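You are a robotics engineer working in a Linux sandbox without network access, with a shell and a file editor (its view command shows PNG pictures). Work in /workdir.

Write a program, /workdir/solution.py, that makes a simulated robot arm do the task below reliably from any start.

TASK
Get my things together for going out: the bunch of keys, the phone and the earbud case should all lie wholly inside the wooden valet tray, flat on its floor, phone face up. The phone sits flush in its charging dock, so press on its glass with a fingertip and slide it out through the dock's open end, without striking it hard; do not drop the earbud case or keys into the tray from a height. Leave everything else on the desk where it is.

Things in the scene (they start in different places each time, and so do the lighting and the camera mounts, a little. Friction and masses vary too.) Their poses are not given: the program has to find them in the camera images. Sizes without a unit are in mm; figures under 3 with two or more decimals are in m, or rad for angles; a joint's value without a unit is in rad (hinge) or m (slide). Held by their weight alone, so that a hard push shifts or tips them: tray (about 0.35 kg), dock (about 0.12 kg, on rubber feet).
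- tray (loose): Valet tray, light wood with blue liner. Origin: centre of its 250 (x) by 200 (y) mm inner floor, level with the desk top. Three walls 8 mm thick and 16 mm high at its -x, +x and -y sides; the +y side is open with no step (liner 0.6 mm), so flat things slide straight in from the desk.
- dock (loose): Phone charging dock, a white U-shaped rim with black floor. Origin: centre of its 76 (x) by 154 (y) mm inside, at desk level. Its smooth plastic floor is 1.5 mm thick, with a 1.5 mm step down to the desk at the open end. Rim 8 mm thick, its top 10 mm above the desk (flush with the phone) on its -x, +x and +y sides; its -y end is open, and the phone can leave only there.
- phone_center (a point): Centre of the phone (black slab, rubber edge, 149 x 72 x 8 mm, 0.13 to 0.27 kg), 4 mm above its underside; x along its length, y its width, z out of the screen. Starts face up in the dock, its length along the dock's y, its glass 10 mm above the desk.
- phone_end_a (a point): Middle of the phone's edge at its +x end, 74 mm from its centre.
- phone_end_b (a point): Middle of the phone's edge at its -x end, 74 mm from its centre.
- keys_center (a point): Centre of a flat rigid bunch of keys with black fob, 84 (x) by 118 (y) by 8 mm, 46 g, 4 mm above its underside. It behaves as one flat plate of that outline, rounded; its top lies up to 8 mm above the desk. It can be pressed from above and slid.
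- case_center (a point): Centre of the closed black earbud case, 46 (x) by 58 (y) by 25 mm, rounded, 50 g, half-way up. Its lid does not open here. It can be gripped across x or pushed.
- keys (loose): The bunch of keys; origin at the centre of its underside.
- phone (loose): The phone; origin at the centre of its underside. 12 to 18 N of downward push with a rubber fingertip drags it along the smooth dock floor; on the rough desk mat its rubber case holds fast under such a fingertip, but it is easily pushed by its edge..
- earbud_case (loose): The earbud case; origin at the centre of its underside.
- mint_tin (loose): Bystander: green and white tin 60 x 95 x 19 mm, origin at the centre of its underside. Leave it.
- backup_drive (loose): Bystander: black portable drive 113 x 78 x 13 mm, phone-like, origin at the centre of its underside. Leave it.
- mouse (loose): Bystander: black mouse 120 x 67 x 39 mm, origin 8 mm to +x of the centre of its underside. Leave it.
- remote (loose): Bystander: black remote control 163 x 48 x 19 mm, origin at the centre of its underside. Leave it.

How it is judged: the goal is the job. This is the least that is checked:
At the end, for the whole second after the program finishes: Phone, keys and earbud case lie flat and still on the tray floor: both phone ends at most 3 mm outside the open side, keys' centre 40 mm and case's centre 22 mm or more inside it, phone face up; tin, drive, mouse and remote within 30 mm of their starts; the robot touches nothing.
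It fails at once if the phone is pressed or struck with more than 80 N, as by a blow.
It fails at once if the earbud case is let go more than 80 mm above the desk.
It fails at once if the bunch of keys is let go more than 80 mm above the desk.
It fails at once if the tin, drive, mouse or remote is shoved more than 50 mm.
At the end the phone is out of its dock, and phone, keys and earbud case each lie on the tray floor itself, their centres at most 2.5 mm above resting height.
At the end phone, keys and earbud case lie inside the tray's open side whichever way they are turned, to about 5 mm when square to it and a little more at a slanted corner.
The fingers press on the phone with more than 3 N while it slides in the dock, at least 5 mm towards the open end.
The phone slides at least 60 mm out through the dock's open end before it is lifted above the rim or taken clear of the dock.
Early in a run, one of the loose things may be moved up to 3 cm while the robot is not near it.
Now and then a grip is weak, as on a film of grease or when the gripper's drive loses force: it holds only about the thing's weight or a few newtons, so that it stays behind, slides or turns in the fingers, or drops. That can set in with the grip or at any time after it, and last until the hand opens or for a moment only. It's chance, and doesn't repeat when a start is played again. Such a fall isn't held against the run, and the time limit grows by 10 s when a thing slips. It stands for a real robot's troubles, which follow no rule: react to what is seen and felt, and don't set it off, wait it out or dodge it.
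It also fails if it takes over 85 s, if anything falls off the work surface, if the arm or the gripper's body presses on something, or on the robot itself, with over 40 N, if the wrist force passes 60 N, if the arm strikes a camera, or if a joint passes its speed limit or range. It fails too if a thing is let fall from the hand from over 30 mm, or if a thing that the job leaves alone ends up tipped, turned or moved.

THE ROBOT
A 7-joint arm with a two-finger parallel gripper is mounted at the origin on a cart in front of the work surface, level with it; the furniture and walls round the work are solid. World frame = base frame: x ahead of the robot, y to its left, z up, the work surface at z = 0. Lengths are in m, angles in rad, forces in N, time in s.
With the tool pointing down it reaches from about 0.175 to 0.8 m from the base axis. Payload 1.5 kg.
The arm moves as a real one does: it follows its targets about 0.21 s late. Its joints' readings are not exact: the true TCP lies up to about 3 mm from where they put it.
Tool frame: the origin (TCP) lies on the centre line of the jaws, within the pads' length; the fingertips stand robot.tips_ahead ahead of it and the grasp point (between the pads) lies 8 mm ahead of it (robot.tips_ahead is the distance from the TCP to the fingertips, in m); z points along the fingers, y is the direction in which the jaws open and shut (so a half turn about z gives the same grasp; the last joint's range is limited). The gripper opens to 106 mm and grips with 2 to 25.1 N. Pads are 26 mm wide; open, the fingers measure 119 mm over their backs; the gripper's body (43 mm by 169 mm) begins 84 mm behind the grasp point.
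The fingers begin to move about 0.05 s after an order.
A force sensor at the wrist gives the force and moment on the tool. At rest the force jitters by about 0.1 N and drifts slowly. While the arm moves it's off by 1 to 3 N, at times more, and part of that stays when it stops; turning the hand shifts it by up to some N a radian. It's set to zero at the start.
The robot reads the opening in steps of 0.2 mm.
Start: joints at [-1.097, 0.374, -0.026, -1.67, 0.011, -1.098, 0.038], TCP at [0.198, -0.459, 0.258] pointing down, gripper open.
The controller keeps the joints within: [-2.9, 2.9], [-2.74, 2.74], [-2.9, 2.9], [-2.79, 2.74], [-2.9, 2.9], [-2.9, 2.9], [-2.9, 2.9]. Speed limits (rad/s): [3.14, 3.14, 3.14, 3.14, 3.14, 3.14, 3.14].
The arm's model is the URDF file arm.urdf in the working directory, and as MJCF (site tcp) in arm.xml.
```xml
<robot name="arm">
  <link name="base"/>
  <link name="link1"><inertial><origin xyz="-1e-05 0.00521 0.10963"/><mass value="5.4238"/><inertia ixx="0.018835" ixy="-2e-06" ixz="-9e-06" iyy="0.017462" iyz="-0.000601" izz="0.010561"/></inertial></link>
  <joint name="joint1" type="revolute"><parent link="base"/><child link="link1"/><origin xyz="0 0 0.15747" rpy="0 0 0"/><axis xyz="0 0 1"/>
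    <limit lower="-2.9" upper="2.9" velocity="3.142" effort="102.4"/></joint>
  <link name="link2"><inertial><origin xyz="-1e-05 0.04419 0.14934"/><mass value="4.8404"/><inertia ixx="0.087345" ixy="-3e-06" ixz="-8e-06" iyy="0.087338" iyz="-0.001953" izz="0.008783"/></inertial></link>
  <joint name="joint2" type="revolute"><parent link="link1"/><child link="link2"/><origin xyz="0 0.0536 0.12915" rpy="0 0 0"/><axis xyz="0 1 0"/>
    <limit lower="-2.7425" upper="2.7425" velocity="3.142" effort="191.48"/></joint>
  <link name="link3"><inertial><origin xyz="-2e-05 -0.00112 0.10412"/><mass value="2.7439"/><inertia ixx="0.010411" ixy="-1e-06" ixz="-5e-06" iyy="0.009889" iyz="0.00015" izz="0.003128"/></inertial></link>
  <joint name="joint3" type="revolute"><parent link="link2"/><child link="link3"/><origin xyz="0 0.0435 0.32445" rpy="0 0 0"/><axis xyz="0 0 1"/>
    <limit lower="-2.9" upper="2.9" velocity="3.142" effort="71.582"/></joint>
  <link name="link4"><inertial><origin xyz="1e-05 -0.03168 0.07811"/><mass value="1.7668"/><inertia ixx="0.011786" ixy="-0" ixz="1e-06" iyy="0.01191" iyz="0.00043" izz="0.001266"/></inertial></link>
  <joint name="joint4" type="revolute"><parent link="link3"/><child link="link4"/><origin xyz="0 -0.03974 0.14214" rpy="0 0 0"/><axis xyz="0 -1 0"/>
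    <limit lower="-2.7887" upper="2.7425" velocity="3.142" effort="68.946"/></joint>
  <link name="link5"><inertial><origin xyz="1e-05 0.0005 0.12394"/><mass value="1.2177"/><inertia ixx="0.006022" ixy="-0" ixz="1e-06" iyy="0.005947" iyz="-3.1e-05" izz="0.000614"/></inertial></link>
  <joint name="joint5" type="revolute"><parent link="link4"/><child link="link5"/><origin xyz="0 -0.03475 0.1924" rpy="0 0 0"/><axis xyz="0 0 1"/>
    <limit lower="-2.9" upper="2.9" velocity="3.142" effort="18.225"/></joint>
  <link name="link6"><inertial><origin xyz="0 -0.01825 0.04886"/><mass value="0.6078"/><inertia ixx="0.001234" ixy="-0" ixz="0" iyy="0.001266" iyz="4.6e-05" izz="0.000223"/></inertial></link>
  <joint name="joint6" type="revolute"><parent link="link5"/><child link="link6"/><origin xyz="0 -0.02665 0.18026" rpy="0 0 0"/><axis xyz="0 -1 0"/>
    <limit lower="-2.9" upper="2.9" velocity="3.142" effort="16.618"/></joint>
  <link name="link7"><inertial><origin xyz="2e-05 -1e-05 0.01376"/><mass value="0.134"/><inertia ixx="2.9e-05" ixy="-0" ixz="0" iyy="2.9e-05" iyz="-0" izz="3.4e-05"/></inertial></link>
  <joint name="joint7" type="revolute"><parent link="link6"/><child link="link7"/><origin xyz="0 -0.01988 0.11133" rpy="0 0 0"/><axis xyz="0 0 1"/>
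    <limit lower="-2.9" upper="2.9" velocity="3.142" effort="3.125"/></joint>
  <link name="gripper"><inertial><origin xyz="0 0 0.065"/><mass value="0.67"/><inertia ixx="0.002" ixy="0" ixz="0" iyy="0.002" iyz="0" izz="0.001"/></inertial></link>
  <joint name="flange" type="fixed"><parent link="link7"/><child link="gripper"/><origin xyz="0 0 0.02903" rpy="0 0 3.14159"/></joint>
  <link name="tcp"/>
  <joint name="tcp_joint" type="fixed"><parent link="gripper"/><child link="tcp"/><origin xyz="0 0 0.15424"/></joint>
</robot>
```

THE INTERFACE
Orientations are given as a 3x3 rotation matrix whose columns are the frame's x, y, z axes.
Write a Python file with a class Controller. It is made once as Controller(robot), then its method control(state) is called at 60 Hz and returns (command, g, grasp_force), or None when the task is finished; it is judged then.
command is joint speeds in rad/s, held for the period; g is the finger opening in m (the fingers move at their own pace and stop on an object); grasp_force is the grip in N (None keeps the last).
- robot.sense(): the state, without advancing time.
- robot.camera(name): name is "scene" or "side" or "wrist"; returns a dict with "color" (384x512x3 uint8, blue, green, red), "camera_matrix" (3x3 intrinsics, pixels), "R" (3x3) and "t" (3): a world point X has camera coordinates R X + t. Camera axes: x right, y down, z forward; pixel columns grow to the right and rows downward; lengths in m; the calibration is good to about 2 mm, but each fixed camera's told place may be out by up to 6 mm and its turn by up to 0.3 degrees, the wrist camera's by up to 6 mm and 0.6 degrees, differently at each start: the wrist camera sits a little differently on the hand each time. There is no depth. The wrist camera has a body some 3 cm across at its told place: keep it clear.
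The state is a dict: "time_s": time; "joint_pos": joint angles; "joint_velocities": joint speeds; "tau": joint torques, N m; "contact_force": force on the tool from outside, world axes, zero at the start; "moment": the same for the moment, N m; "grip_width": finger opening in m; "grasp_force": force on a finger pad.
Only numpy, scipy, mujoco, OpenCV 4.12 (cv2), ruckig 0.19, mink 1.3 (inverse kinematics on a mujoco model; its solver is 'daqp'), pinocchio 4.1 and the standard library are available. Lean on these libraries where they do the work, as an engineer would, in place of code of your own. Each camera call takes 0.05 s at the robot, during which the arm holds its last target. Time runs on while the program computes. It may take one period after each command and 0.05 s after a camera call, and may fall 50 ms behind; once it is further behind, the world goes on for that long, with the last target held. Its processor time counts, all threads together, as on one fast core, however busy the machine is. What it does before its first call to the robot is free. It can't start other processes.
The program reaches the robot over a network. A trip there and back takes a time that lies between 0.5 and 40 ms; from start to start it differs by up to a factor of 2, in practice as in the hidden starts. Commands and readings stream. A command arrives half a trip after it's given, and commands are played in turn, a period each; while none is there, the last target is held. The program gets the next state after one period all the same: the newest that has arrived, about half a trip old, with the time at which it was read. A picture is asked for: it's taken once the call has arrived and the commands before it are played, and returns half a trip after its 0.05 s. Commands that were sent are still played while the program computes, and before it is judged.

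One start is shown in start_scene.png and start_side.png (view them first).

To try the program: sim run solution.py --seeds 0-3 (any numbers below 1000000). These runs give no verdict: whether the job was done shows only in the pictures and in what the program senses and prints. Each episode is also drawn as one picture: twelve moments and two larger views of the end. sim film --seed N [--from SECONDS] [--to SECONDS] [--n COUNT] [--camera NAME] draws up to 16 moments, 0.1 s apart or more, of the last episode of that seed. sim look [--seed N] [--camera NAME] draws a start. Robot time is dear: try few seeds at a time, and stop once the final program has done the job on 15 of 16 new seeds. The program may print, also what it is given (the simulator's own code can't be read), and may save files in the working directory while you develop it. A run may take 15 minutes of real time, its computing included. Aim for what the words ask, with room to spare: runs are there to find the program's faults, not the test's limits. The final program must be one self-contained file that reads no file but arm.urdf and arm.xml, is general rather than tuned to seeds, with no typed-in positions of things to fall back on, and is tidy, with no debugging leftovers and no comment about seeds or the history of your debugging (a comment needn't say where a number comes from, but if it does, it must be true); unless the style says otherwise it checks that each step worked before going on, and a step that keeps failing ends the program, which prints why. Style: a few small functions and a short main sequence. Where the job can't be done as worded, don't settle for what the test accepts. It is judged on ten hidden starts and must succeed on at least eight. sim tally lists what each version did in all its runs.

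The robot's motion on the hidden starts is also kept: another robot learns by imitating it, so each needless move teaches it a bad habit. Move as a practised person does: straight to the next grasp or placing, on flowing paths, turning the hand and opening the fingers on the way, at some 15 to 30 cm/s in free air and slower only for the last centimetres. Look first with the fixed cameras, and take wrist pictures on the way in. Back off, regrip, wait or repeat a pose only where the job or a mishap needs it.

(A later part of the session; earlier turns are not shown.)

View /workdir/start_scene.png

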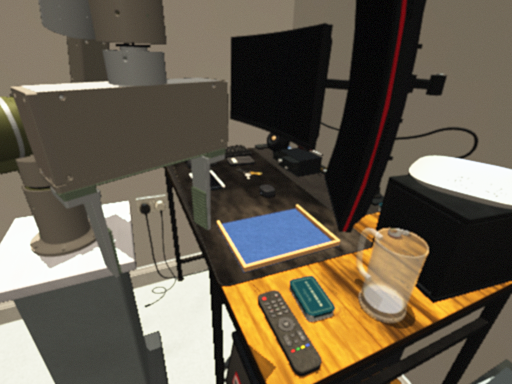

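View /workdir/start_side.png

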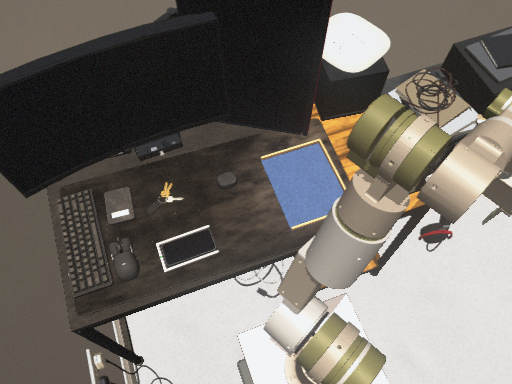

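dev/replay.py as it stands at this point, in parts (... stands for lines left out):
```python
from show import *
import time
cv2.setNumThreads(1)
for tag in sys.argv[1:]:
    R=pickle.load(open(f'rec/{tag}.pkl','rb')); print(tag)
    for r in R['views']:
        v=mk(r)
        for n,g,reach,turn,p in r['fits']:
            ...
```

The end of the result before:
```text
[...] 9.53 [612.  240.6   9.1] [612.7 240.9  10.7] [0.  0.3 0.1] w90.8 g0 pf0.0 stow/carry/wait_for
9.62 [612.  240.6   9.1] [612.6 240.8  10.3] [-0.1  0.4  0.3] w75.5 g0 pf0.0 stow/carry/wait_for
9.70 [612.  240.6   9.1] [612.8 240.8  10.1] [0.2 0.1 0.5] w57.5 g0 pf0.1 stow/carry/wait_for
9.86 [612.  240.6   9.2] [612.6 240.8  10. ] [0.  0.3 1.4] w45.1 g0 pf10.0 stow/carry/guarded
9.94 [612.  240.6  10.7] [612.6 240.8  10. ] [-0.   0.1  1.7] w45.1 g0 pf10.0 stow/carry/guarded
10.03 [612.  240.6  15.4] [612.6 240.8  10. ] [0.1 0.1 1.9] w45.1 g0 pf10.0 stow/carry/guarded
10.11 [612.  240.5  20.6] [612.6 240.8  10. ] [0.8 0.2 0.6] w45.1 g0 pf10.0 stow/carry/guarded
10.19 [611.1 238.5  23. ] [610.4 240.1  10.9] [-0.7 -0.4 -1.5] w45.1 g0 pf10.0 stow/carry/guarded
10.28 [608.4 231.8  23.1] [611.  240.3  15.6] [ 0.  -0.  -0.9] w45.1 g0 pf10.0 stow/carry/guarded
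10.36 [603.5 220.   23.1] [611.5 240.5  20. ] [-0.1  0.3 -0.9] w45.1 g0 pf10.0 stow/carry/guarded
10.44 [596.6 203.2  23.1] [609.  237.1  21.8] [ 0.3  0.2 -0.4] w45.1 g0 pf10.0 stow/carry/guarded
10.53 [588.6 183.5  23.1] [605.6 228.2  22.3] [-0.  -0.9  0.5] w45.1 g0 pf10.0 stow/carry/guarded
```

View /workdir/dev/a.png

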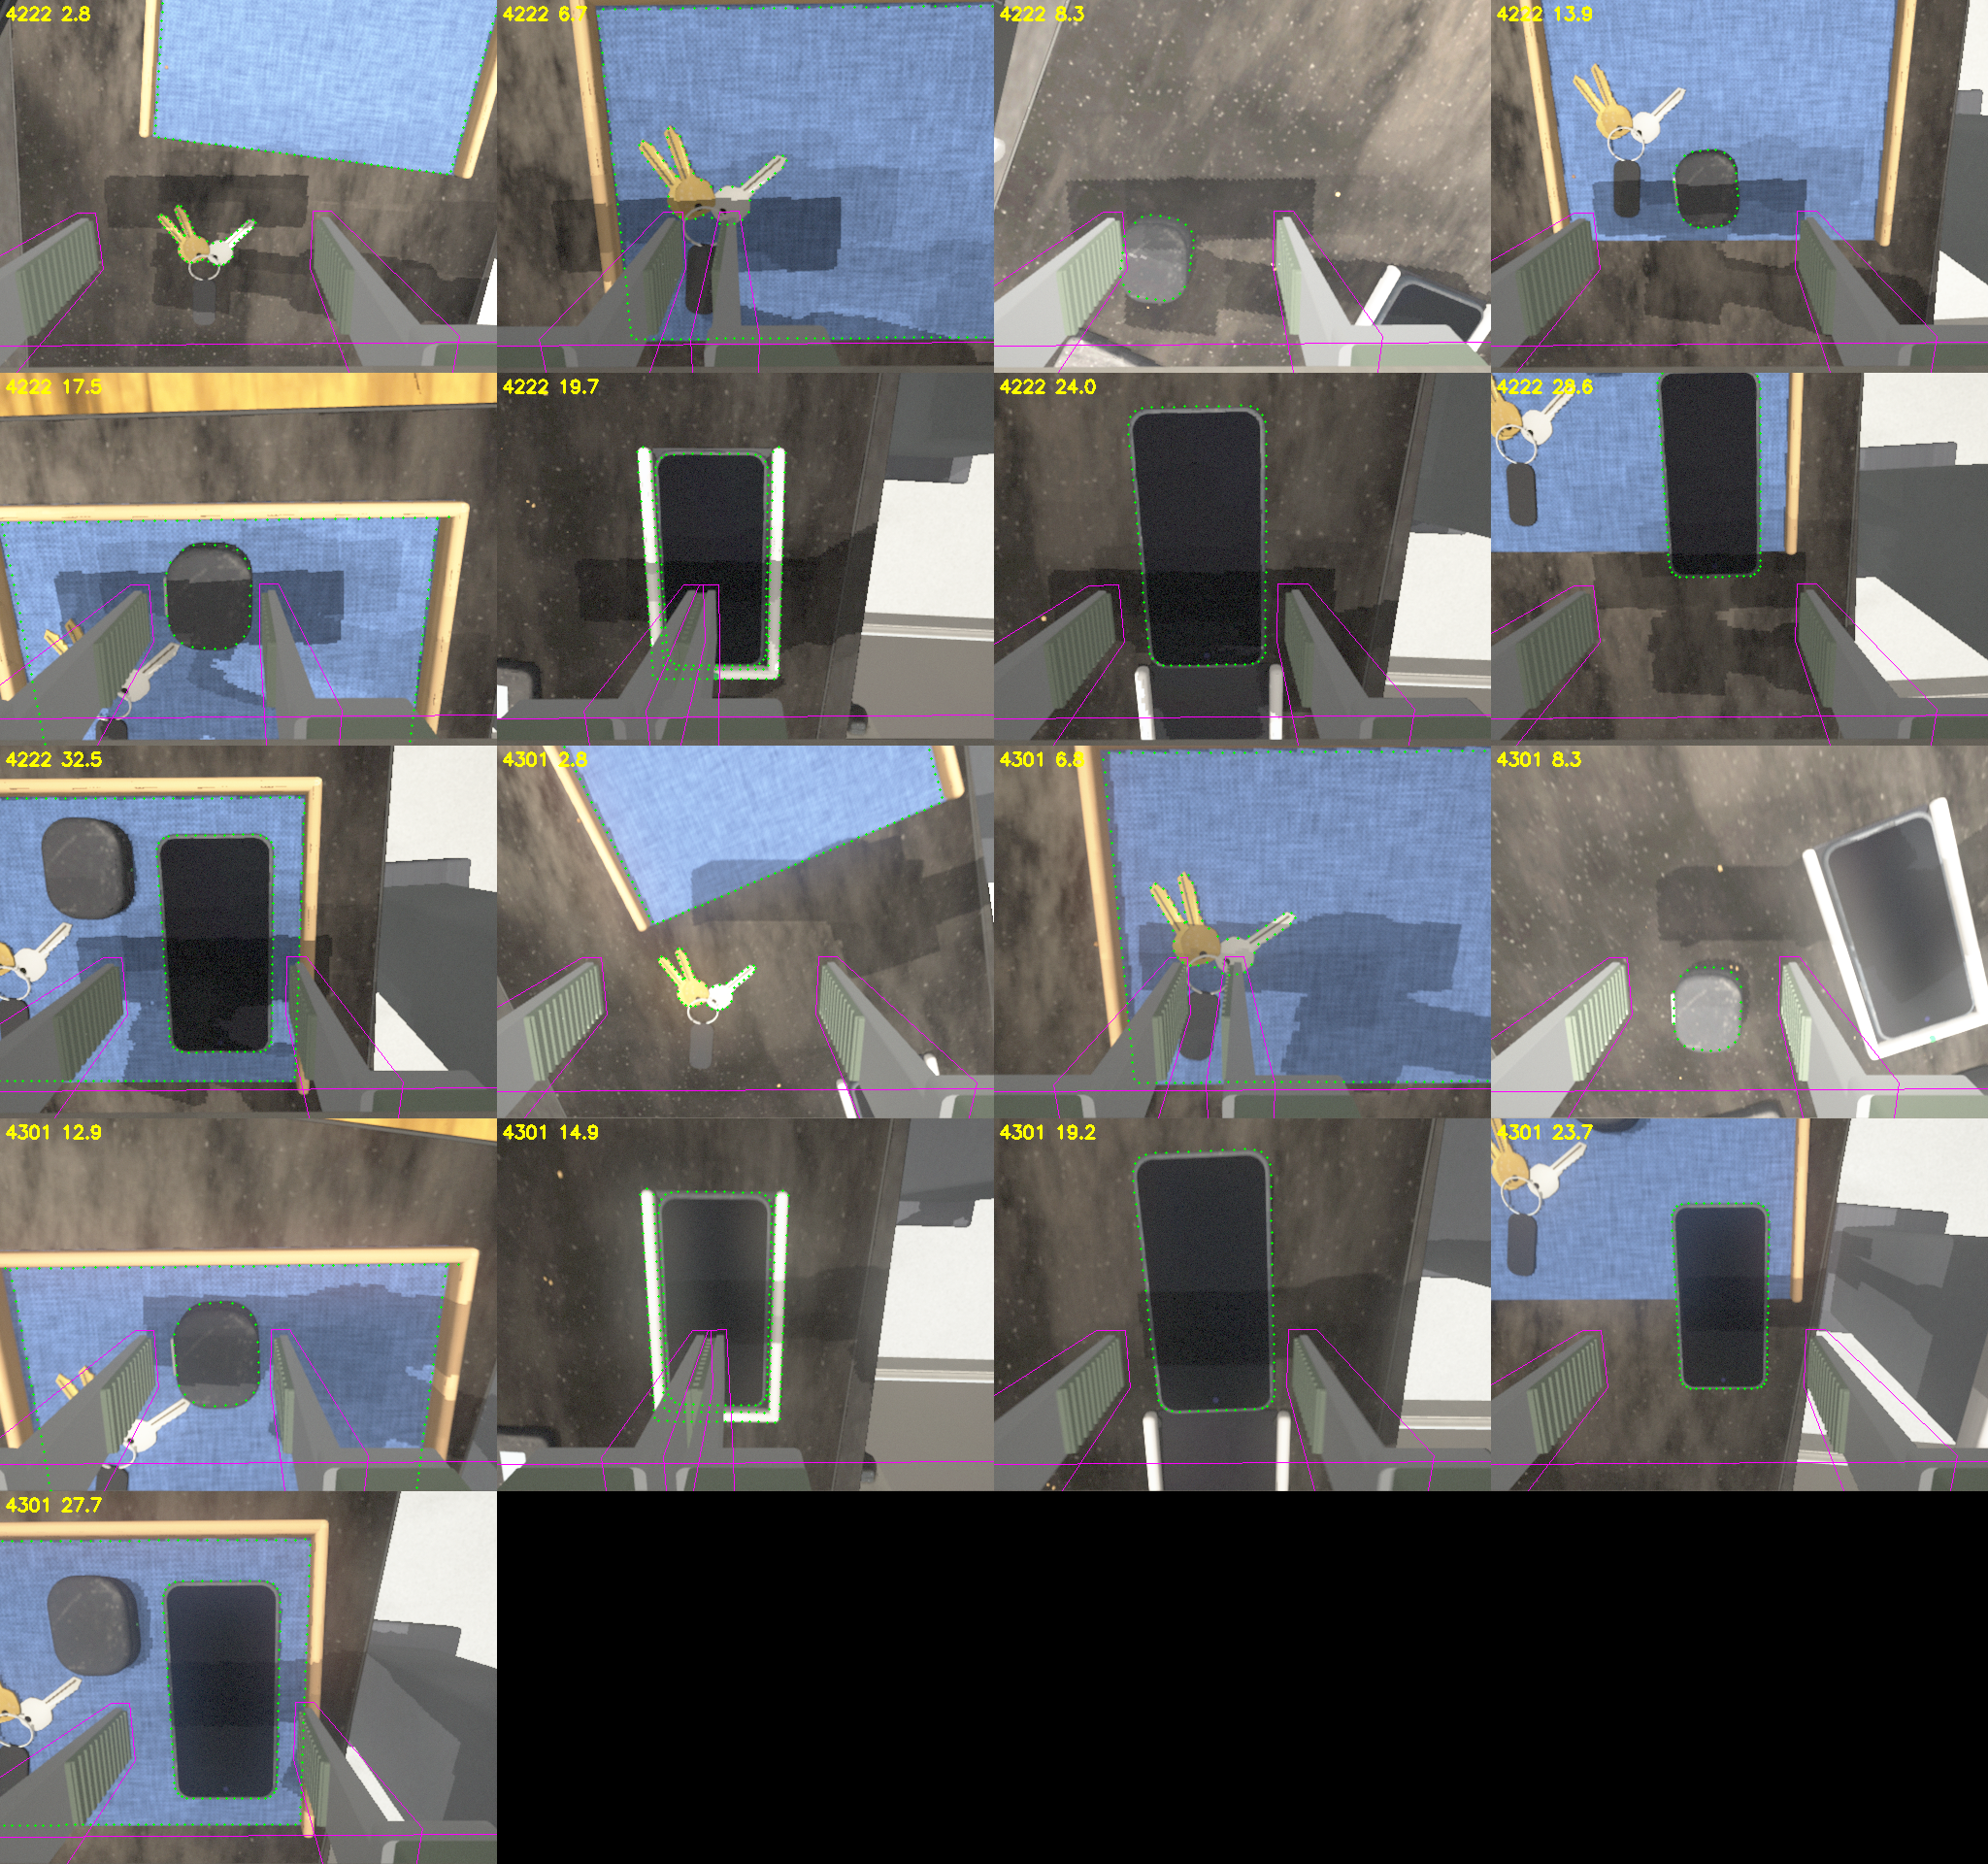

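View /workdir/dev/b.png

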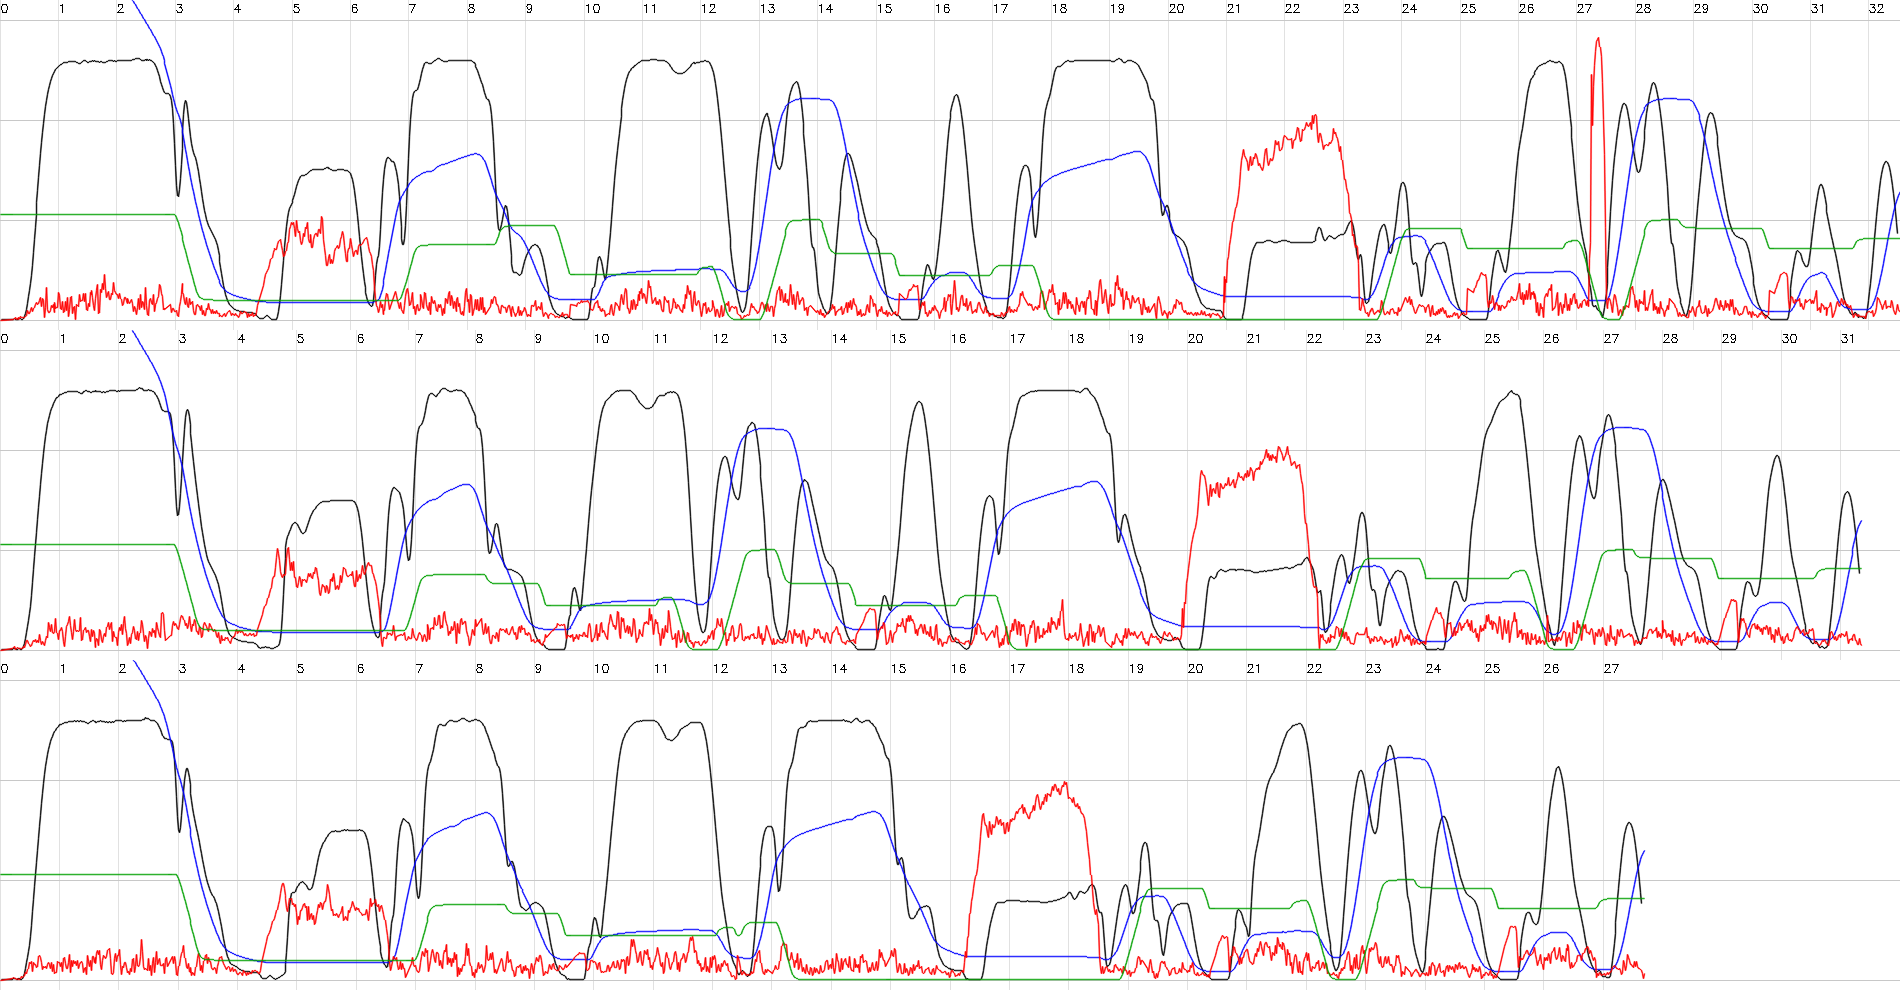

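```bash
cd /workdir; python - <<'E'
s=open('solution.py').read()
def rep(a,b):
    global s
    assert s.count(a)==1,(s.count(a),a); s=s.replace(a,b)
rep("""    def halt(self):
        while self.legs""","""    def halt(self):
        \"\"\"Stop going down at once, and brake along the rest of the path.\"\"\"
        self.goal[2] = max(self.setpoint()[2], self.tip[2])
        for leg in self.legs:
            leg.shift[2] = 0.0
        while self.legs""")
rep("""                return False
            yield
        return True
""","""                return False
            self.last_sound = np.array([*self.tip[:2], self.setpoint()[3]])
            yield
        return True
""")
rep("""        self.legs, self.pace = [], 1.0
        self.opening""","""        self.legs, self.pace = [], 1.0
        self.last_sound = None      # (x, y, yaw) of the hand when a guarded motion was last going well
        self.opening""")
rep("""            for _ in self.arm.pass_by(speed, (*(point + turned(hand, tray[2])), tray[2])):
                self.pose[name] = np.array([*self.arm.tip[:2], self.arm.setpoint()[3]])     # in case it is lost
                yield
""","""            yield from self.arm.pass_by(speed, (*(point + turned(hand, tray[2])), tray[2]))
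""")
rep("""            moved = yield from self.slide_keys() if name == 'keys' else self.carry(name)
            if moved and (yield from self.leave(name, then)):
                return
""","""            self.arm.last_sound = self.pose[name]
            if not (yield from self.slide_keys() if name == 'keys' else self.carry(name)):
                self.pose[name] = self.arm.last_sound
            elif (yield from self.leave(name, then)):
                return
""")
rep("'keys': -0.005}","'keys': -0.010}")
rep("opening=0.020, creep","opening=0.030, creep")
rep("            self.score = contrast.max()\n","")
rep("        self.error, self.fit = error, fit.fun\n","")
rep("OUTLINES = outlines()\n","OUTLINES = outlines()\n")
rep("DT = 1 / 60\n","cv2.setNumThreads(1)\n\nDT = 1 / 60\n")
rep("        self.told = np.vstack([np.c_[picture['R'], picture['t']], [0, 0, 0, 1]]) @ tool\n","        self.told = world_to_camera(picture) @ tool\n")
rep("(self.mount @ np.linalg.inv(self.told))[:3] @ np.vstack([np.c_[picture['R'], picture['t']], [0, 0, 0, 1]])","(self.mount @ np.linalg.inv(self.told) @ world_to_camera(picture))[:3]")
rep("def box_corners(","""def world_to_camera(picture):
    return np.vstack([np.c_[picture['R'], picture['t']], [0, 0, 0, 1]])


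def box_corners(""")
rep("""    def fit_pads(self, picture, half_width):
""","""    def fit_pads(self, picture, half_width):
        \"\"\"The mounting error that lays the pads' outlines on their green patches.\"\"\"
""")
rep("position_cost=1.0, orientation_cost=0.5, gain=1.0","position_cost=1.0, orientation_cost=0.5")
i=s.index("    def undock("); j=s.index("    def carry(")
s=s[:i]+'''    def drag_phone(self, force):
        """Press on the glass near the phone's rear end, and draw it along the dock until it is out."""
        arm = self.arm
        along = min(to_frame(self.pose['dock'], self.pose['phone'][:2])[1], 0)
        if not (yield from self.press(self.spot('dock', along + WORK_SPOT['dock']), 0.010, opening=0.0, creep=0.008)):
            return
        self.pose['phone'] = self.spot('dock', JUST_OUT - 0.008)
        drag = arm.move(NEAR_SPEED, self.spot('phone', WORK_SPOT['dock']), overlap=0.35)
        if (yield from arm.guarded(arm.pressing(drag, force))):
            yield from arm.move(NEAR_SPEED, z=arm.goal[2] + 0.001)      # ease off for the floor's step

    def hop_over_phone(self):
        """Lift off the glass and open over the phone's middle, looking how far out it has come."""
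        arm = self.arm
        arm.head_for(FREE_SPEED, z=HOVER)
        yield from wait_for(lambda: arm.tip[2] > self.desk + 0.011, 0.5)
        arm.opening = 2 * HALF['phone'][0] + FINGER_ROOM
        arm.head_for(FREE_SPEED, self.spot('phone'))
        yield from wait_for(lambda: np.linalg.norm(arm.tip[:2] - arm.goal[:2]) < 0.035 and arm.width > 0.07, 1.0)
        if not self.update(self.wrist.view(), 'phone'):
            self.pose['phone'] = self.spot('dock', JUST_OUT / 2)
            yield from self.search('phone')

    def undock(self, view):
        """Slide the phone out through the dock's open end, pressing harder if it sticks."""
        self.pose['phone'] = self.spot('dock')
        self.update(view, 'phone', reach=(0.004, 0.035), turn=0.02)
        for force in np.linspace(15.0, 18.0, TRIES):
            yield from self.drag_phone(force)
            yield from self.hop_over_phone()
            if to_frame(self.pose['dock'], self.pose['phone'][:2])[1] < JUST_OUT + 0.020:
                return
        raise Failure('the phone does not slide out of its dock')

'''+s[j:]
rep("\nGrip = namedtuple","JUST_OUT = -HALF['dock'][1] - HALF['phone'][1]      # the phone's centre along the dock as it leaves it\n\nGrip = namedtuple")
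rep("""    def carry(self, name):
""","""    def carry(self, name):
        \"\"\"Grip a thing across its width, carry it low to its slot and set it down.\"\"\"
""")
rep("""    def slide_keys(self):
""","""    def slide_keys(self):
        \"\"\"Press on the key heads with both fingertips, and slide the bunch to its slot.\"\"\"
""")
open('solution.py','w').write(s)
w=open('dev/wrap.py').read()
w=w.replace("self.rec['fits'].append","self.score=0 if p is None else self.match(name,p,.001,0.001,.001)[0].max()\n    self.rec['fits'].append")
w=w.replace(",'mount',np.round(getattr(self.wrist,'error',0),1),getattr(self.wrist,'fit',0))",")")
open('dev/wrap.py','w').write(w)
d=open('dev/drop.py').read()
d=d.replace("'case':rng.uniform(-.04,.2),'phone':rng.uniform(-.02,.2)","'case':rng.uniform(.1,.3),'phone':rng.uniform(0.0,.03)").replace("self.n=30","self.n=18")
open('dev/drop.py','w').write(d)
E
cat solution.py dev/wrap.py dev/drop.py > dev/dbg.py; sim run dev/dbg.py --seeds 10-12 | grep -v "f=278"; cat solution.py
```

```text
seed 10: ran (30.02 s)
  peaks (forces smoothed over 0.04 s; joint_speed as a share of its limit): {'wrist_N': 27.43, 'joint_speed': 0.2}
  printed:
     0.00 f=443 tray  ([0.501, -0.186, -0.07], 'd', [-18.6, -216.2, -4.0]) 0.45 26ms
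     0.00 f=443 dock  ([0.428, 0.225, 0.054], 'd', [-91.8, 195.3, 3.1]) 0.79 44ms
     0.00 f=443 keys  ([0.582, 0.062, 0.439], 'd', [62.2, 32.0, 25.2]) 0.64 145ms
     0.00 f=443 case  ([0.564, 0.241, 0.357], 'd', [43.9, 211.0, 20.5]) 0.5 48ms
     2.92 f=345 keys  ([0.586, 0.051, 0.432], 'd', [3.8, -11.3, -0.4]) 0.95 16ms
     2.92 f=345 tray  ([0.5, -0.197, -0.083], 'd', [-1.0, -11.0, -0.8]) 0.41 15ms
     7.28 f=345 tray  ([0.504, -0.198, -0.083], 'd', [3.4, -1.1, 0.0]) 0.37 24ms
     7.28 f=345 keys  ([0.574, -0.181, -0.209], 'd', [0.3, 4.6, -7.2]) 0.83 16ms
     9.03 f=345 case  ([0.554, 0.24, 0.217], 'd', [-10.2, -1.4, -8.0]) 0.64 16ms
    DROP case 12.3417 [ 0.516 -0.086  0.023]
    The case did not get to the right place in the tray; looking again.
    14.18 f=345 case  ([0.521, -0.211, -0.171], 'd', [10.3, -57.6, -5.1]) 0.9 28ms
    17.71 f=345 tray  ([0.502, -0.198, -0.082], 'd', [-1.8, 0.4, 0.1]) 0.42 20ms
    17.71 f=345 case  ([0.504, -0.256, 0.001], 'd', [1.7, 0.8, 4.8]) 0.98 12ms
    19.86 f=345 dock  ([0.431, 0.214, 0.039], 'd', [2.9, -11.5, -0.9]) 0.78 12ms
    19.86 f=345 phone ([0.431, 0.218, 0.052], 'd', [-0.3, 3.7, 0.8]) 0.77 12ms
    24.14 f=345 phone ([0.439, 0.061, 0.041], 'd', [1.4, 6.5, 0.1]) 0.97 20ms
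    DROP phone 27.15 [ 0.433 -0.181  0.022]
    The phone did not get to the right place in the tray; looking again.
    28.55 f=345 phone ([0.418, -0.189, -0.092], 'd', [-13.6, 4.9, -0.6]) 1.0 40ms
    The keys, the earbud case and the phone are in the tray.
    rec 4310 desk 0.0019
      keys off slot [-1.7  5. ] -7.3
      case off slot [3.4 0.6] 4.7
      phone off slot [-13.9   4.6] -0.6
    end
    28.55 f=443 dock  ([0.428, 0.225, 0.055], 'd', [0.1, -0.0, 0.0]) 0.82 12ms
seed 11: ran (30.13 s, 0.07 s of it while the program computed)
  peaks (forces smoothed over 0.04 s; joint_speed as a share of its limit): {'wrist_N': 29.67, 'joint_speed': 0.46}
  printed:
     0.00 f=443 tray  ([0.478, -0.182, -0.094], 'd', [-41.7, -212.2, -5.4]) 0.48 24ms
     0.00 f=443 dock  ([0.423, 0.26, -0.055], 'd', [-97.4, 229.6, -3.1]) 0.87 44ms
     0.00 f=443 keys  ([0.597, 0.032, 0.294], 'd', [77.0, 2.2, 16.8]) 0.57 148ms
     0.00 f=443 case  ([0.597, 0.224, 0.104], 'd', [77.0, 193.9, 5.9]) 0.47 48ms
     2.90 f=345 keys  ([0.589, 0.028, 0.279], 'd', [-7.9, -4.5, -0.8]) 0.91 12ms
     2.90 f=345 tray  ([0.473, -0.205, -0.102], 'd', [-5.5, -22.6, -0.4]) 0.39 16ms
     7.16 f=345 tray  ([0.476, -0.207, -0.106], 'd', [3.2, -2.0, -0.2]) 0.39 23ms
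     7.16 f=345 keys  ([0.548, -0.189, -0.253], 'd', [1.8, 4.8, -8.7]) 0.81 20ms
     8.90 f=345 case  ([0.59, 0.221, 0.019], 'd', [-7.4, -2.9, -4.9]) 0.7 12ms
    DROP case 12.125 [ 0.493 -0.096  0.024]
    The case did not get to the right place in the tray; looking again.
    13.72 f=345 case  ([0.484, -0.174, 0.57], 'd', [-1.4, -18.2, 38.7]) 1.0 32ms
    17.43 f=345 tray  ([0.471, -0.206, -0.1], 'd', [-4.9, 0.6, 0.3]) 0.41 24ms
    17.43 f=345 case  ([0.474, -0.264, -0.106], 'd', [0.8, 0.5, -0.0]) 0.91 12ms
    19.72 f=345 dock  ([0.416, 0.256, -0.066], 'd', [-6.9, -3.7, -0.7]) 0.76 20ms
    19.72 f=345 phone ([0.415, 0.254, -0.066], 'd', [-0.8, -2.3, -0.0]) 0.73 12ms
    23.93 f=345 phone ([0.409, 0.098, -0.02], 'd', [3.6, 1.4, 2.7]) 0.99 12ms
    DROP phone 27.1 [ 0.402 -0.189  0.021]
    28.67 f=345 tray  ([0.473, -0.207, -0.102], 'd', [2.2, -0.5, -0.1]) 0.5 19ms
    28.67 f=345 phone ([0.404, -0.198, -0.101], 'd', [3.1, 4.2, -0.1]) 1.0 20ms
    The keys, the earbud case and the phone are in the tray.
    rec 4157 desk 0.0019
      keys off slot [0.5 6.8] -8.7
      case off slot [3.2 0.7] -0.3
      phone off slot [0.5 4.6] 0.0
    end
    28.67 f=443 dock  ([0.423, 0.258, -0.047], 'd', [0.8, -1.7, 0.4]) 0.88 16ms
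seed 12: ran (29.54 s)
  peaks (forces smoothed over 0.04 s; joint_speed as a share of its limit): {'wrist_N': 18.69, 'joint_speed': 0.29}
  printed:
     0.00 f=443 tray  ([0.475, -0.162, -0.063], 'd', [-45.2, -192.4, -3.6]) 0.72 28ms
     0.00 f=443 dock  ([0.421, 0.225, -0.058], 'd', [-99.0, 194.9, -3.3]) 0.93 44ms
     0.00 f=443 keys  ([0.577, 0.246, -0.037], 'd', [56.9, 216.3, -2.1]) 0.72 128ms
     0.00 f=443 case  ([0.562, 0.033, -0.311], 'd', [42.3, 3.0, -17.8]) 0.72 48ms
     2.74 f=345 case  ([0.565, 0.027, -0.271], 'd', [3.1, -5.7, 2.3]) 0.95 13ms
     2.74 f=345 tray  ([0.474, -0.168, -0.073], 'd', [-0.7, -5.8, -0.6]) 0.49 12ms
    DROP case 5.2583 [ 0.493 -0.049  0.023]
    The case did not get to the right place in the tray; looking again.
     7.09 f=345 case  ([0.495, -0.169, -0.059], 'd', [13.0, -59.8, 0.8]) 1.0 28ms
    10.68 f=345 tray  ([0.474, -0.168, -0.077], 'd', [0.3, -0.3, -0.2]) 0.4 25ms
    10.68 f=345 case  ([0.475, -0.225, -0.107], 'd', [1.8, 1.1, -1.9]) 1.0 12ms
    12.58 f=345 keys  ([0.602, 0.248, -0.047], 'd', [25.1, 1.8, -0.6]) 0.84 20ms
    18.08 f=345 tray  ([0.476, -0.169, -0.075], 'd', [1.2, -0.6, 0.1]) 0.36 24ms
    18.08 f=345 keys  ([0.548, -0.153, -0.211], 'd', [0.5, 2.7, -7.7]) 0.83 20ms
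    19.92 f=345 dock  ([0.425, 0.219, -0.073], 'd', [3.8, -5.9, -0.9]) 0.76 16ms
    19.92 f=345 phone ([0.425, 0.219, -0.069], 'd', [-0.1, -0.4, 0.3]) 0.75 16ms
    24.15 f=345 phone ([0.416, 0.065, -0.072], 'd', [2.7, 5.3, 0.1]) 0.98 20ms
    DROP phone 26.9333 [ 0.408 -0.137  0.024]
    The phone did not get to the right place in the tray; looking again.
    28.07 f=345 phone ([0.409, -0.158, -0.077], 'd', [3.3, 5.4, -0.1]) 1.0 64ms
    The keys, the earbud case and the phone are in the tray.
    rec 4247 desk 0.0019
      keys off slot [-0.8  3.2] -7.8
      case off slot [0.3 2.1] -1.8
      phone off slot [3.  8.8] -0.1
    end
    28.07 f=443 dock  ([0.422, 0.224, -0.051], 'd', [0.9, -1.2, 0.4]) 0.92 14ms
seed 10 drawn, picture: /workdir/pics/film_15_10.png
seed 11 drawn, picture: /workdir/pics/film_15_11.png
seed 12 drawn, picture: /workdir/pics/film_15_12.png
3 run
"""Gather the keys, the earbud case and the phone in the valet tray.

A thing's pose is (x, y, yaw) on the desk. The hand points down, and its pose is
(x, y, z, yaw) of the point between the fingertips, with the jaws along the yawed x axis.
Steps that take time are generators which yield once per control period.
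"""
from collections import namedtuple
from itertools import chain

import cv2
import mink
import mujoco
import numpy as np
import ruckig
from numpy.lib.stride_tricks import sliding_window_view
from scipy.ndimage import map_coordinates
from scipy.optimize import minimize

cv2.setNumThreads(1)

DT = 1 / 60
TRIES = 4
START_JOINTS = [-1.097, 0.374, -0.026, -1.67, 0.011, -1.098, 0.038]     # the servos' first target
FREE_SPEED, SLIDE_SPEED, NEAR_SPEED = 0.26, 0.15, 0.08
ACCELERATION, JERK = 0.8, 6.0
FAR_LOOK, NEAR_LOOK, HOVER = 0.13, 0.085, 0.042     # heights of the fingertips
FORCE_LIMIT = 30.0
MAX_X = 0.612       # any further, and the hand's body would come too close to the monitor
WORKSPACE = np.array([0.52, 0.03, 0.0]), (0.16, 0.30)     # centre and half size of the area searched

# Where each thing goes, in the tray's frame, and how far it may stray from there.
SLOT = {'phone': (-0.070, -0.003), 'case': (0.003, -0.058), 'keys': (0.072, 0.018)}
SLACK = {'phone': (0.017, 0.021), 'case': (0.010, 0.013), 'keys': (0.012, 0.019)}
HALF = {'tray': (0.125, 0.100), 'dock': (0.038, 0.077), 'phone': (0.036, 0.0745),
        'case': (0.023, 0.029), 'keys': (0.042, 0.059)}
JUST_OUT = -HALF['dock'][1] - HALF['phone'][1]      # the phone's centre along the dock as it leaves it

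Grip = namedtuple('Grip', 'height lift force')
GRIP = {'case': Grip(0.008, 0.014, 10.0), 'phone': Grip(0.0015, 0.020, 15.0)}
FINGER_ROOM = 0.020     # how much wider than a thing the jaws open for it
WORK_SPOT = {'dock': 0.050, 'keys': -0.010}     # where the fingertips press, along the thing's y axis


class Failure(Exception):
    """A step that could not be completed."""


# ---------------------------------------------------------------- geometry

def turned(points, yaw):
    c, s = np.cos(yaw), np.sin(yaw)
    return np.asarray(points) @ np.array([[c, s], [-s, c]])


def to_world(frame, points):
    return frame[:2] + turned(points, frame[2])


def to_frame(frame, points):
    return turned(np.asarray(points) - frame[:2], -frame[2])


def apart(a, b):
    """How far two poses of the tray differ, taking a turn by how far it moves the corners."""
    return np.linalg.norm((a - b) * (1, 1, np.hypot(*HALF['tray'])))


def edge(start, end, z_front, z_back):
    """Samples (x, y, outward normal, heights) of an edge with the thing on its left.

    The edge shows at z_front to a camera on its outer side, and at z_back otherwise.
    """
    start, step = np.array(start), np.subtract(end, start)
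    length = np.linalg.norm(step)
    count = max(1, round(length / 0.006))
    return [(*(start + step * (i + 0.5) / count), step[1] / length, -step[0] / length, z_front, z_back)
            for i in range(count)]


def path(corners, z_front, z_back):
    return [s for a, b in zip(corners, corners[1:]) for s in edge(a, b, z_front, z_back)]


def rounded_box(half, radius, z_front, z_back):
    corners = [np.subtract(half, radius) * sign + radius * np.array([np.cos(a), np.sin(a)])
               for quarter, sign in enumerate([(1, 1), (-1, 1), (-1, -1), (1, -1)])
               for a in np.pi / 2 * (quarter + np.linspace(0, 1, 5))]
    return path(corners + corners[:1], z_front, z_back)


def outlines():
    """Per thing: the image feature that is higher inside it than outside, and its edges."""
    x, y = HALF['tray']
    tray = path([(-x, y), (-x, -y), (x, -y), (x, y)], 0.016, 0.0) + edge((x, y), (-x, y), 0.0, 0.0)
    x, y = HALF['dock']
    u, v = x + 0.008, y + 0.008
    dock = (path([(x, -y), (u, -y), (u, v), (-u, v), (-u, -y), (-x, -y)], 0.001, 0.010)
            + path([(-x, -y), (-x, y), (x, y), (x, -y)], 0.010, 0.010))
    metal = np.array([(-3, -3), (-12, -2), (-21, -7), (-23, -15), (-22, -22), (-42, -41), (-42, -45),
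                      (-37, -46), (-15, -26), (-8, -26), (-2, -22), (3, -28), (10, -30), (20, -56),
                      (24, -59), (27, -55), (19, -28), (37, -50), (42, -49), (42, -45), (25, -22),
                      (26, -14), (21, -6), (12, -4), (2, -9), (-3, -3)]) / 1000
    shapes = {'tray': ('blue', tray), 'dock': ('bright', dock), 'keys': ('bright', path(metal, 0.003, 0.003)),
              'case': ('slate', rounded_box(HALF['case'], 0.017, 0.007, 0.019)),
              'phone': ('slate', rounded_box(HALF['phone'], 0.010, 0.002, 0.007))}
    return {name: (feature, np.array(samples)) for name, (feature, samples) in shapes.items()}


OUTLINES = outlines()


# ---------------------------------------------------------------- vision

def log_colour(picture):
    return cv2.log(cv2.GaussianBlur(picture['color'].astype(np.float32), (0, 0), 0.9) + 4)


def project(K, points):
    pixels = points @ K.T
    return pixels[..., :2] / pixels[..., 2:]


def world_to_camera(picture):
    return np.vstack([np.c_[picture['R'], picture['t']], [0, 0, 0, 1]])


def box_corners(xs, ys, zs):
    return np.array([(x, y, z) for x in xs for y in ys for z in zs])


class View:
    """A picture as feature images, scaled so that a step of 1 is a clear edge."""

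    def __init__(self, picture):
        self.K, self.R, self.t = picture['camera_matrix'], picture['R'], picture['t']
        self.eye = -self.R.T @ self.t
        blue, _, red = cv2.split(log_colour(picture))
        cool = blue - red       # high on the liner, about zero on black plastic, low on the brown mat
        liner = (cool > 0.3) & (blue > np.log(50))
        self.features = {'bright': red / 0.6, 'blue': np.maximum(cool, 0) / 0.4,
                         'slate': np.where(liner, np.float32(-0.3), cool) / 0.1}

    def hide(self, points):
        """Blank out what a convex body covers, given by its corners in the camera's frame."""
        for image in self.features.values():
            cv2.fillConvexPoly(image, cv2.convexHull(project(self.K, points).astype(np.int32)), np.nan)

    def hide_thing(self, name, pose):
        x, y = np.add(HALF[name], 0.010)
        corners = box_corners((-x, x), (-y, y), [0.0])
        corners[:, :2] = to_world(pose, corners[:, :2])
        self.hide(corners @ self.R.T + self.t)

    def from_above(self, feature, centre, cell, half):
        """The feature on a desk grid of 2 * half + 1 cells, indexed [x, y]; NaN where unseen."""
        pixels_per_cell = cell * self.K[0, 0] / np.linalg.norm(self.eye - [*centre, 0])
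        image = cv2.GaussianBlur(self.features[feature], (0, 0), max(0.4 * pixels_per_cell, 0.3))
        x, y = centre - cell * half
        H = self.K @ (self.R @ [[0, cell, x], [cell, 0, y], [0, 0, 0]] + np.outer(self.t, [0, 0, 1]))
        return cv2.warpPerspective(image, H, tuple(2 * half[::-1] + 1), borderValue=np.nan,
                                   flags=cv2.INTER_LINEAR | cv2.WARP_INVERSE_MAP)

    def probes(self, samples, pose, gap):
        """Desk points, relative to the pose, that show just inside and just outside the edges."""
        points, normals = turned(samples[:, :2], pose[2]), turned(samples[:, 2:4], pose[2])
        to_eye = self.eye[:2] - pose[:2] - points
        z = np.where((normals * to_eye).sum(1) > 0, samples[:, 4], samples[:, 5])[:, None]
        points = points - to_eye * z / (self.eye[2] - z)
        return points - gap * normals, points + gap * normals

    def match(self, name, guess, reach, turn, cell):
        """Over a grid of poses: the outline's edge contrast and its share in sight; and the grid's axes."""
        feature, samples = OUTLINES[name]
        samples = samples[::1 + int(len(samples) * cell / 0.3)]
        steps = np.ceil(np.broadcast_to(reach, 2) / cell).astype(int)
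        yaws = guess[2] + np.linspace(-turn, turn, 2 * int(np.ceil(turn * np.hypot(*HALF[name]) / cell)) + 1)
        probes = np.array([self.probes(samples, [*guess[:2], yaw], max(cell, 0.002)) for yaw in yaws])
        probes = np.rint(probes / cell).astype(int)
        rim = np.abs(probes).max()
        windows = sliding_window_view(self.from_above(feature, guess[:2], cell, steps + rim), 2 * steps + 1)
        contrast, in_sight = [], []
        for inner, outer in probes + rim:
            step = np.clip(windows[tuple(inner.T)] - windows[tuple(outer.T)], -1, 1)
            seen = np.isfinite(step)
            contrast.append(np.where(seen, step, 0).mean(axis=0))
            in_sight.append(seen.mean(axis=0, dtype=np.float32))
        xs, ys = (centre + cell * np.arange(-n, n + 1) for centre, n in zip(guess, steps))
        return np.dstack(contrast), np.dstack(in_sight), (xs, ys, yaws)

    def locate(self, name, guess, reach, turn):
        """The thing's pose within reach and turn of the guess, or None if it isn't seen there."""
< truncated lines 286-407 >
...d('tcp', 'site').as_matrix()
        self.tip = self.tool[:3, 3] + self.tips_ahead * self.tool[:3, 2]
        self.width, self.pad_force = state['grip_width'], state['grasp_force']
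        self.force = state['contact_force']

    def setpoint(self):
        return self.goal - sum(leg.shift_left() for leg in self.legs)

    def command(self):
        for leg in self.legs:
            leg.time += DT * self.pace
        self.legs = [leg for leg in self.legs if leg.time_left() > 0]
        x, y, z, yaw = self.setpoint()
        down = mink.SO3.from_z_radians(yaw - np.pi / 2) @ mink.SO3.from_x_radians(np.pi)
        self.hand.set_target(mink.SE3.from_rotation_and_translation(down, np.array([x, y, z + self.tips_ahead])))
        speeds = mink.solve_ik(self.target, [self.hand, self.elbow], DT, 'daqp', damping=1e-6).clip(-2.5, 2.5)
        self.target.integrate_inplace(speeds, DT)
        return speeds, self.opening, self.grip_force

    def head_for(self, speed, pose=None, z=None):
        """Add a leg to a new (x, y, yaw), a new height, or both."""
        x, y, yaw = self.goal[[0, 1, 3]] if pose is None else pose
        goal = np.array([min(x, MAX_X), y, self.goal[2] if z is None else z, yaw])
        self.legs.append(Leg(goal - self.goal, speed))
        self.goal = goal

    def finish(self, overlap=0.0):
        """Go on until only `overlap` seconds of motion are left."""
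        while any(leg.time_left() > overlap for leg in self.legs):
            yield

    def move(self, speed, pose=None, z=None, overlap=0.0):
        self.head_for(speed, pose, z)
        yield from self.finish(overlap)

    def pass_by(self, speed, pose, z=None):
        """Move until the braking begins, so that the next leg keeps up the speed."""
        yield from self.move(speed, pose, z, overlap=speed / ACCELERATION + ACCELERATION / JERK)

    def halt(self):
        """Stop going down at once, and brake along the rest of the path."""
        self.goal[2] = max(self.setpoint()[2], self.tip[2])
        for leg in self.legs:
            leg.shift[2] = 0.0
        while self.legs and self.pace > 0:
            self.pace = max(self.pace - 0.1, 0)
            yield
        self.goal, self.legs, self.pace = self.setpoint(), [], 1.0

    def guarded(self, motion, sound=lambda: True):
        """Run a motion; stop and return False if it stops being sound or the hand meets a hard force."""
        for _ in motion:
            if not sound() or np.linalg.norm(self.force) > FORCE_LIMIT:
                yield from self.halt()
                return False
            self.last_sound = np.array([*self.tip[:2], self.setpoint()[3]])
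            yield
        return True

    def arrive(self, tolerance):
        """Let the lagging arm catch up with its goal."""
        yield from wait_for(lambda: abs(self.tip[2] - self.goal[2]) < tolerance
                            and np.linalg.norm(self.tip - self.goal[:3]) < 3 * tolerance, 0.4)

    def touch(self, speed):
        """Creep down until the fingertips touch; the arm's lag then builds up the pressure."""
        for _ in range(int(0.012 / speed / DT)):
            if self.pad_force > 0.4 or self.force[2] > 8:
                return True
            self.goal[2] -= speed * DT
            yield
        return False

    def pressing(self, motion, force):
        """Run a motion while holding a downward force, which the two pads share."""
        for _ in motion:
            self.goal[2] += 2.5e-4 * (2 * self.pad_force - force) * DT
            yield


def wait_for(condition, timeout):
    for _ in range(int(timeout / DT)):
        if condition():
            return True
        yield
    return False


# ---------------------------------------------------------------- the job

class Controller:
    def __init__(self, robot):
        self.robot, self.arm = robot, Arm(robot.tips_ahead)
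        self.pose = {}
        self.desk = 0.0     # the desk's height by the arm's readings; corrected at each touch
        self.steps = self.job()

    def control(self, state):
        self.arm.read(state)
        try:
            next(self.steps)
        except StopIteration:
            return None
        except Failure as failure:
            print(f'Stopped: {failure}.')
            return None
        return self.arm.command()

    def job(self):
        self.survey()
        near, far = sorted(('keys', 'case'), key=lambda name: to_frame(self.pose['tray'], self.pose[name][:2])[1])
        view = yield from self.approach(near, FAR_LOOK)
        self.update(view, 'tray')
        yield from self.stow(near, then=far)
        yield from self.approach(far)
        yield from self.stow(far, then='dock')
        view = yield from self.approach('dock')
        yield from self.undock(view)
        yield from self.stow('phone')
        print('The keys, the earbud case and the phone are in the tray.')

    # Finding things

    def survey(self):
        """Find everything with the fixed cameras, and calibrate the wrist camera."""
        side = View(self.robot.camera('side'))
        for name, turn in (('tray', 0.4), ('dock', 0.3), ('keys', 0.7), ('case', 0.8)):
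            self.pose[name] = side.locate(name, *WORKSPACE, turn)
            if self.pose[name] is None:
                raise Failure(f'the side camera does not show the {name}')
            side.hide_thing(name, self.pose[name])
        self.tray_in_scene = View(self.robot.camera('scene')).locate('tray', self.pose['tray'], 0.05, 0.2)
        self.arm.read(self.robot.sense())
        self.wrist = WristCamera(self.robot, self.arm.tool)

    def follow_tray(self):
        """Allow for the tray having been moved since the scene camera last saw it."""
        before, tray = self.tray_in_scene, self.pose['tray']
        now = View(self.robot.camera('scene')).locate('tray', tray, 0.05, 0.2)
        if before is None or now is None or apart(now, before) < 0.005:
            return
        # The wrist camera may have seen the move already.
        self.pose['tray'] = min(tray, tray + now - before, key=lambda pose: apart(pose, now))
        self.tray_in_scene = now

    def update(self, view, name, reach=0.045, turn=0.3):
        """Correct a thing's pose from a view; False if the view doesn't show it."""
        pose = view.locate(name, self.pose[name], reach, turn)
        if pose is None:
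            return False
        if name in GRIP:    # a half turn gives the same grasp: take the one the last joint can reach
            pose[2] = (pose[2] + 0.8) % np.pi - 0.8
        self.pose[name] = pose
        return True

    def spot(self, name, ahead=0.0):
        """The hand's (x, y, yaw) over a thing's centre, or some way along its y axis."""
        return np.array([*to_world(self.pose[name], (0, ahead)), self.pose[name][2]])

    def lookout(self, name, height):
        """Where the hand starts its descent to a thing: from there the wrist camera sees all of it."""
        return self.spot(name, WORK_SPOT.get(name, 0) - 0.55 * height)

    def approach(self, name, height=NEAR_LOOK):
        """Fly in to a thing, and refine its pose with a wrist picture on the way."""
        arm, spot = self.arm, self.spot(name, WORK_SPOT.get(name, 0))
        arm.opening = 0.0 if name == 'dock' else max(arm.opening, 0.075)
        yield from arm.pass_by(FREE_SPEED, self.lookout(name, height), height)
        arm.head_for(FREE_SPEED, spot, HOVER)
        yield from wait_for(lambda: np.linalg.norm(arm.tip[:2] - spot[:2]) < 0.67 * height, 1.0)
        view = self.wrist.view()
        return view if self.update(view, name, turn=0.5) else (yield from self.search(name))

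    def search(self, name):
        """Look from higher up for a thing that is not where it should be."""
        arm = self.arm
        yield from arm.halt()
        yield from arm.move(FREE_SPEED, z=0.11, overlap=0.4)
        arm.opening = 0.1
        yield from arm.move(FREE_SPEED, self.spot(name))
        yield from arm.arrive(0.01)
        view = self.wrist.view()
        if not self.update(view, name, 0.10, np.pi / 2):
            raise Failure(f'the {name} cannot be found')
        return view

    # Moving things

    def come_down(self, spot, z, opening):
        """Settle over a spot and lower the fingertips to z above the desk."""
        self.arm.opening = opening
        yield from self.arm.move(FREE_SPEED, spot, HOVER, overlap=0.3)
        return (yield from self.arm.guarded(self.arm.move(NEAR_SPEED, z=self.desk + z, overlap=0.08)))

    def press(self, spot, top, opening, creep):
        """Put the fingertips on a surface that lies `top` above the desk."""
        touched = (yield from self.come_down(spot, top + 0.004, opening)) and (yield from self.arm.touch(creep))
        if not touched or abs(self.arm.tip[2] - top) > 0.005:
            return False
        self.desk = self.arm.tip[2] - top
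        return True

    def into_tray(self, name, speed, hand=(0.0, 0.0)):
        """Bring a thing to its slot, squarely through the tray's open side; `hand` is where it is held."""
        tray, dock = self.pose['tray'], self.pose['dock']
        here, slot = self.pose[name][:2], SLOT[name]
        route = [to_world(tray, slot)]
        depth = to_frame(tray, here)[1]
        if depth > HALF['tray'][1]:
            route.insert(0, to_world(tray, (slot[0], min(depth, HALF['tray'][1] + HALF[name][1] + 0.012))))
        (x0, y0), (x1, y1) = to_frame(dock, [here, route[0]])
        x, y = np.add(HALF['dock'], HALF[name]) * (1, -1) + (0.018, 0)
        if name != 'phone' and y0 > y and np.interp(y, [y1, y0], [x1, x0]) < x:
            route.insert(0, to_world(dock, (x, y)))     # round the dock's corner
        for point in route:
            yield from self.arm.pass_by(speed, (*(point + turned(hand, tray[2])), tray[2]))

    def slide_keys(self):
        """Press on the key heads with both fingertips, and slide the bunch to its slot."""
        arm = self.arm
        if not (yield from self.press(self.spot('keys', WORK_SPOT['keys']), 0.008, opening=0.030, creep=0.006)):
            return False
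        self.follow_tray()
        slide = chain(self.into_tray('keys', SLIDE_SPEED, to_frame(self.pose['keys'], arm.goal[:2])), arm.finish())
        return (yield from arm.guarded(arm.pressing(slide, 7.0), lambda: arm.tip[2] > self.desk + 0.005))

    def drag_phone(self, force):
        """Press on the glass near the phone's rear end, and draw it along the dock until it is out."""
        arm = self.arm
        along = min(to_frame(self.pose['dock'], self.pose['phone'][:2])[1], 0)
        if not (yield from self.press(self.spot('dock', along + WORK_SPOT['dock']), 0.010, opening=0.0, creep=0.008)):
            return
        self.pose['phone'] = self.spot('dock', JUST_OUT - 0.008)
        drag = arm.move(NEAR_SPEED, self.spot('phone', WORK_SPOT['dock']), overlap=0.35)
        if (yield from arm.guarded(arm.pressing(drag, force))):
            yield from arm.move(NEAR_SPEED, z=arm.goal[2] + 0.001)      # ease off for the floor's step

    def hop_over_phone(self):
        """Lift off the glass and open over the phone's middle, looking how far out it has come."""
        arm = self.arm
        arm.head_for(FREE_SPEED, z=HOVER)
        yield from wait_for(lambda: arm.tip[2] > self.desk + 0.011, 0.5)
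        arm.opening = 2 * HALF['phone'][0] + FINGER_ROOM
        arm.head_for(FREE_SPEED, self.spot('phone'))
        yield from wait_for(lambda: np.linalg.norm(arm.tip[:2] - arm.goal[:2]) < 0.035 and arm.width > 0.07, 1.0)
        if not self.update(self.wrist.view(), 'phone'):
            self.pose['phone'] = self.spot('dock', JUST_OUT / 2)
            yield from self.search('phone')

    def undock(self, view):
        """Slide the phone out through the dock's open end, pressing harder if it sticks."""
        self.pose['phone'] = self.spot('dock')
        self.update(view, 'phone', reach=(0.004, 0.035), turn=0.02)
        for force in np.linspace(15.0, 18.0, TRIES):
            yield from self.drag_phone(force)
            yield from self.hop_over_phone()
            if to_frame(self.pose['dock'], self.pose['phone'][:2])[1] < JUST_OUT + 0.020:
                return
        raise Failure('the phone does not slide out of its dock')

    def carry(self, name):
        """Grip a thing across its width, carry it low to its slot and set it down."""
        arm, grip, size = self.arm, GRIP[name], 2 * HALF[name][0]
        beyond_reach = max(self.pose[name][0] - MAX_X, 0)
        if not (yield from self.come_down(self.spot(name), grip.height, size + FINGER_ROOM + 2 * beyond_reach)):
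            return False
        yield from arm.arrive(0.003)
        arm.opening, arm.grip_force = 0.0, grip.force
        gripped = yield from wait_for(lambda: arm.pad_force > 0.6 * grip.force, 0.6)
        self.follow_tray()

        def holding():
            return -0.006 < arm.width - size < 0.014

        transfer = chain(arm.move(FREE_SPEED, z=self.desk + grip.height + grip.lift, overlap=0.2),
                         self.into_tray(name, FREE_SPEED), arm.finish(overlap=0.33),
                         arm.move(NEAR_SPEED, z=self.desk + grip.height + 0.001), arm.arrive(0.0015))
        carried = gripped and (yield from arm.guarded(transfer, holding))
        if arm.pad_force > 0.2 or holding():
            arm.opening = arm.width + 0.010
            yield from wait_for(lambda: arm.pad_force < 0.2, 0.2)
        return carried

    def in_slot(self, name):
        outline = to_world(self.pose[name], OUTLINES[name][1][:, :2])
        return np.all(np.abs(to_frame(self.pose['tray'], outline) - SLOT[name]) < np.add(HALF[name], SLACK[name]))

    def leave(self, name, then):
        """Rise and set off for the next thing, checking on the way that this one lies in its slot."""
        arm, tray = self.arm, self.pose['tray']
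        self.pose[name] = np.array([*to_world(tray, SLOT[name]), tray[2]])
        yield from arm.move(FREE_SPEED, z=0.07, overlap=0.42)
        if then:
            arm.head_for(FREE_SPEED, self.lookout(then, NEAR_LOOK), NEAR_LOOK)
        yield from wait_for(lambda: arm.tip[2] > (0.035 if then else 0.065), 1.0)
        view = self.wrist.view()
        self.update(view, 'tray', turn=0.1)
        return self.update(view, name, 0.03, 0.5) and self.in_slot(name)

    def stow(self, name, then=None):
        """Put a thing in its slot, finding it anew and trying again after a mishap."""
        for _ in range(TRIES):
            self.arm.last_sound = self.pose[name]
            if not (yield from self.slide_keys() if name == 'keys' else self.carry(name)):
                self.pose[name] = self.arm.last_sound
            elif (yield from self.leave(name, then)):
                return
            print(f'The {name} did not get to the right place in the tray; looking again.')
            yield from self.search(name)
            if self.in_slot(name):
                return
        raise Failure(f'the {name} could not be put in the tray')
```

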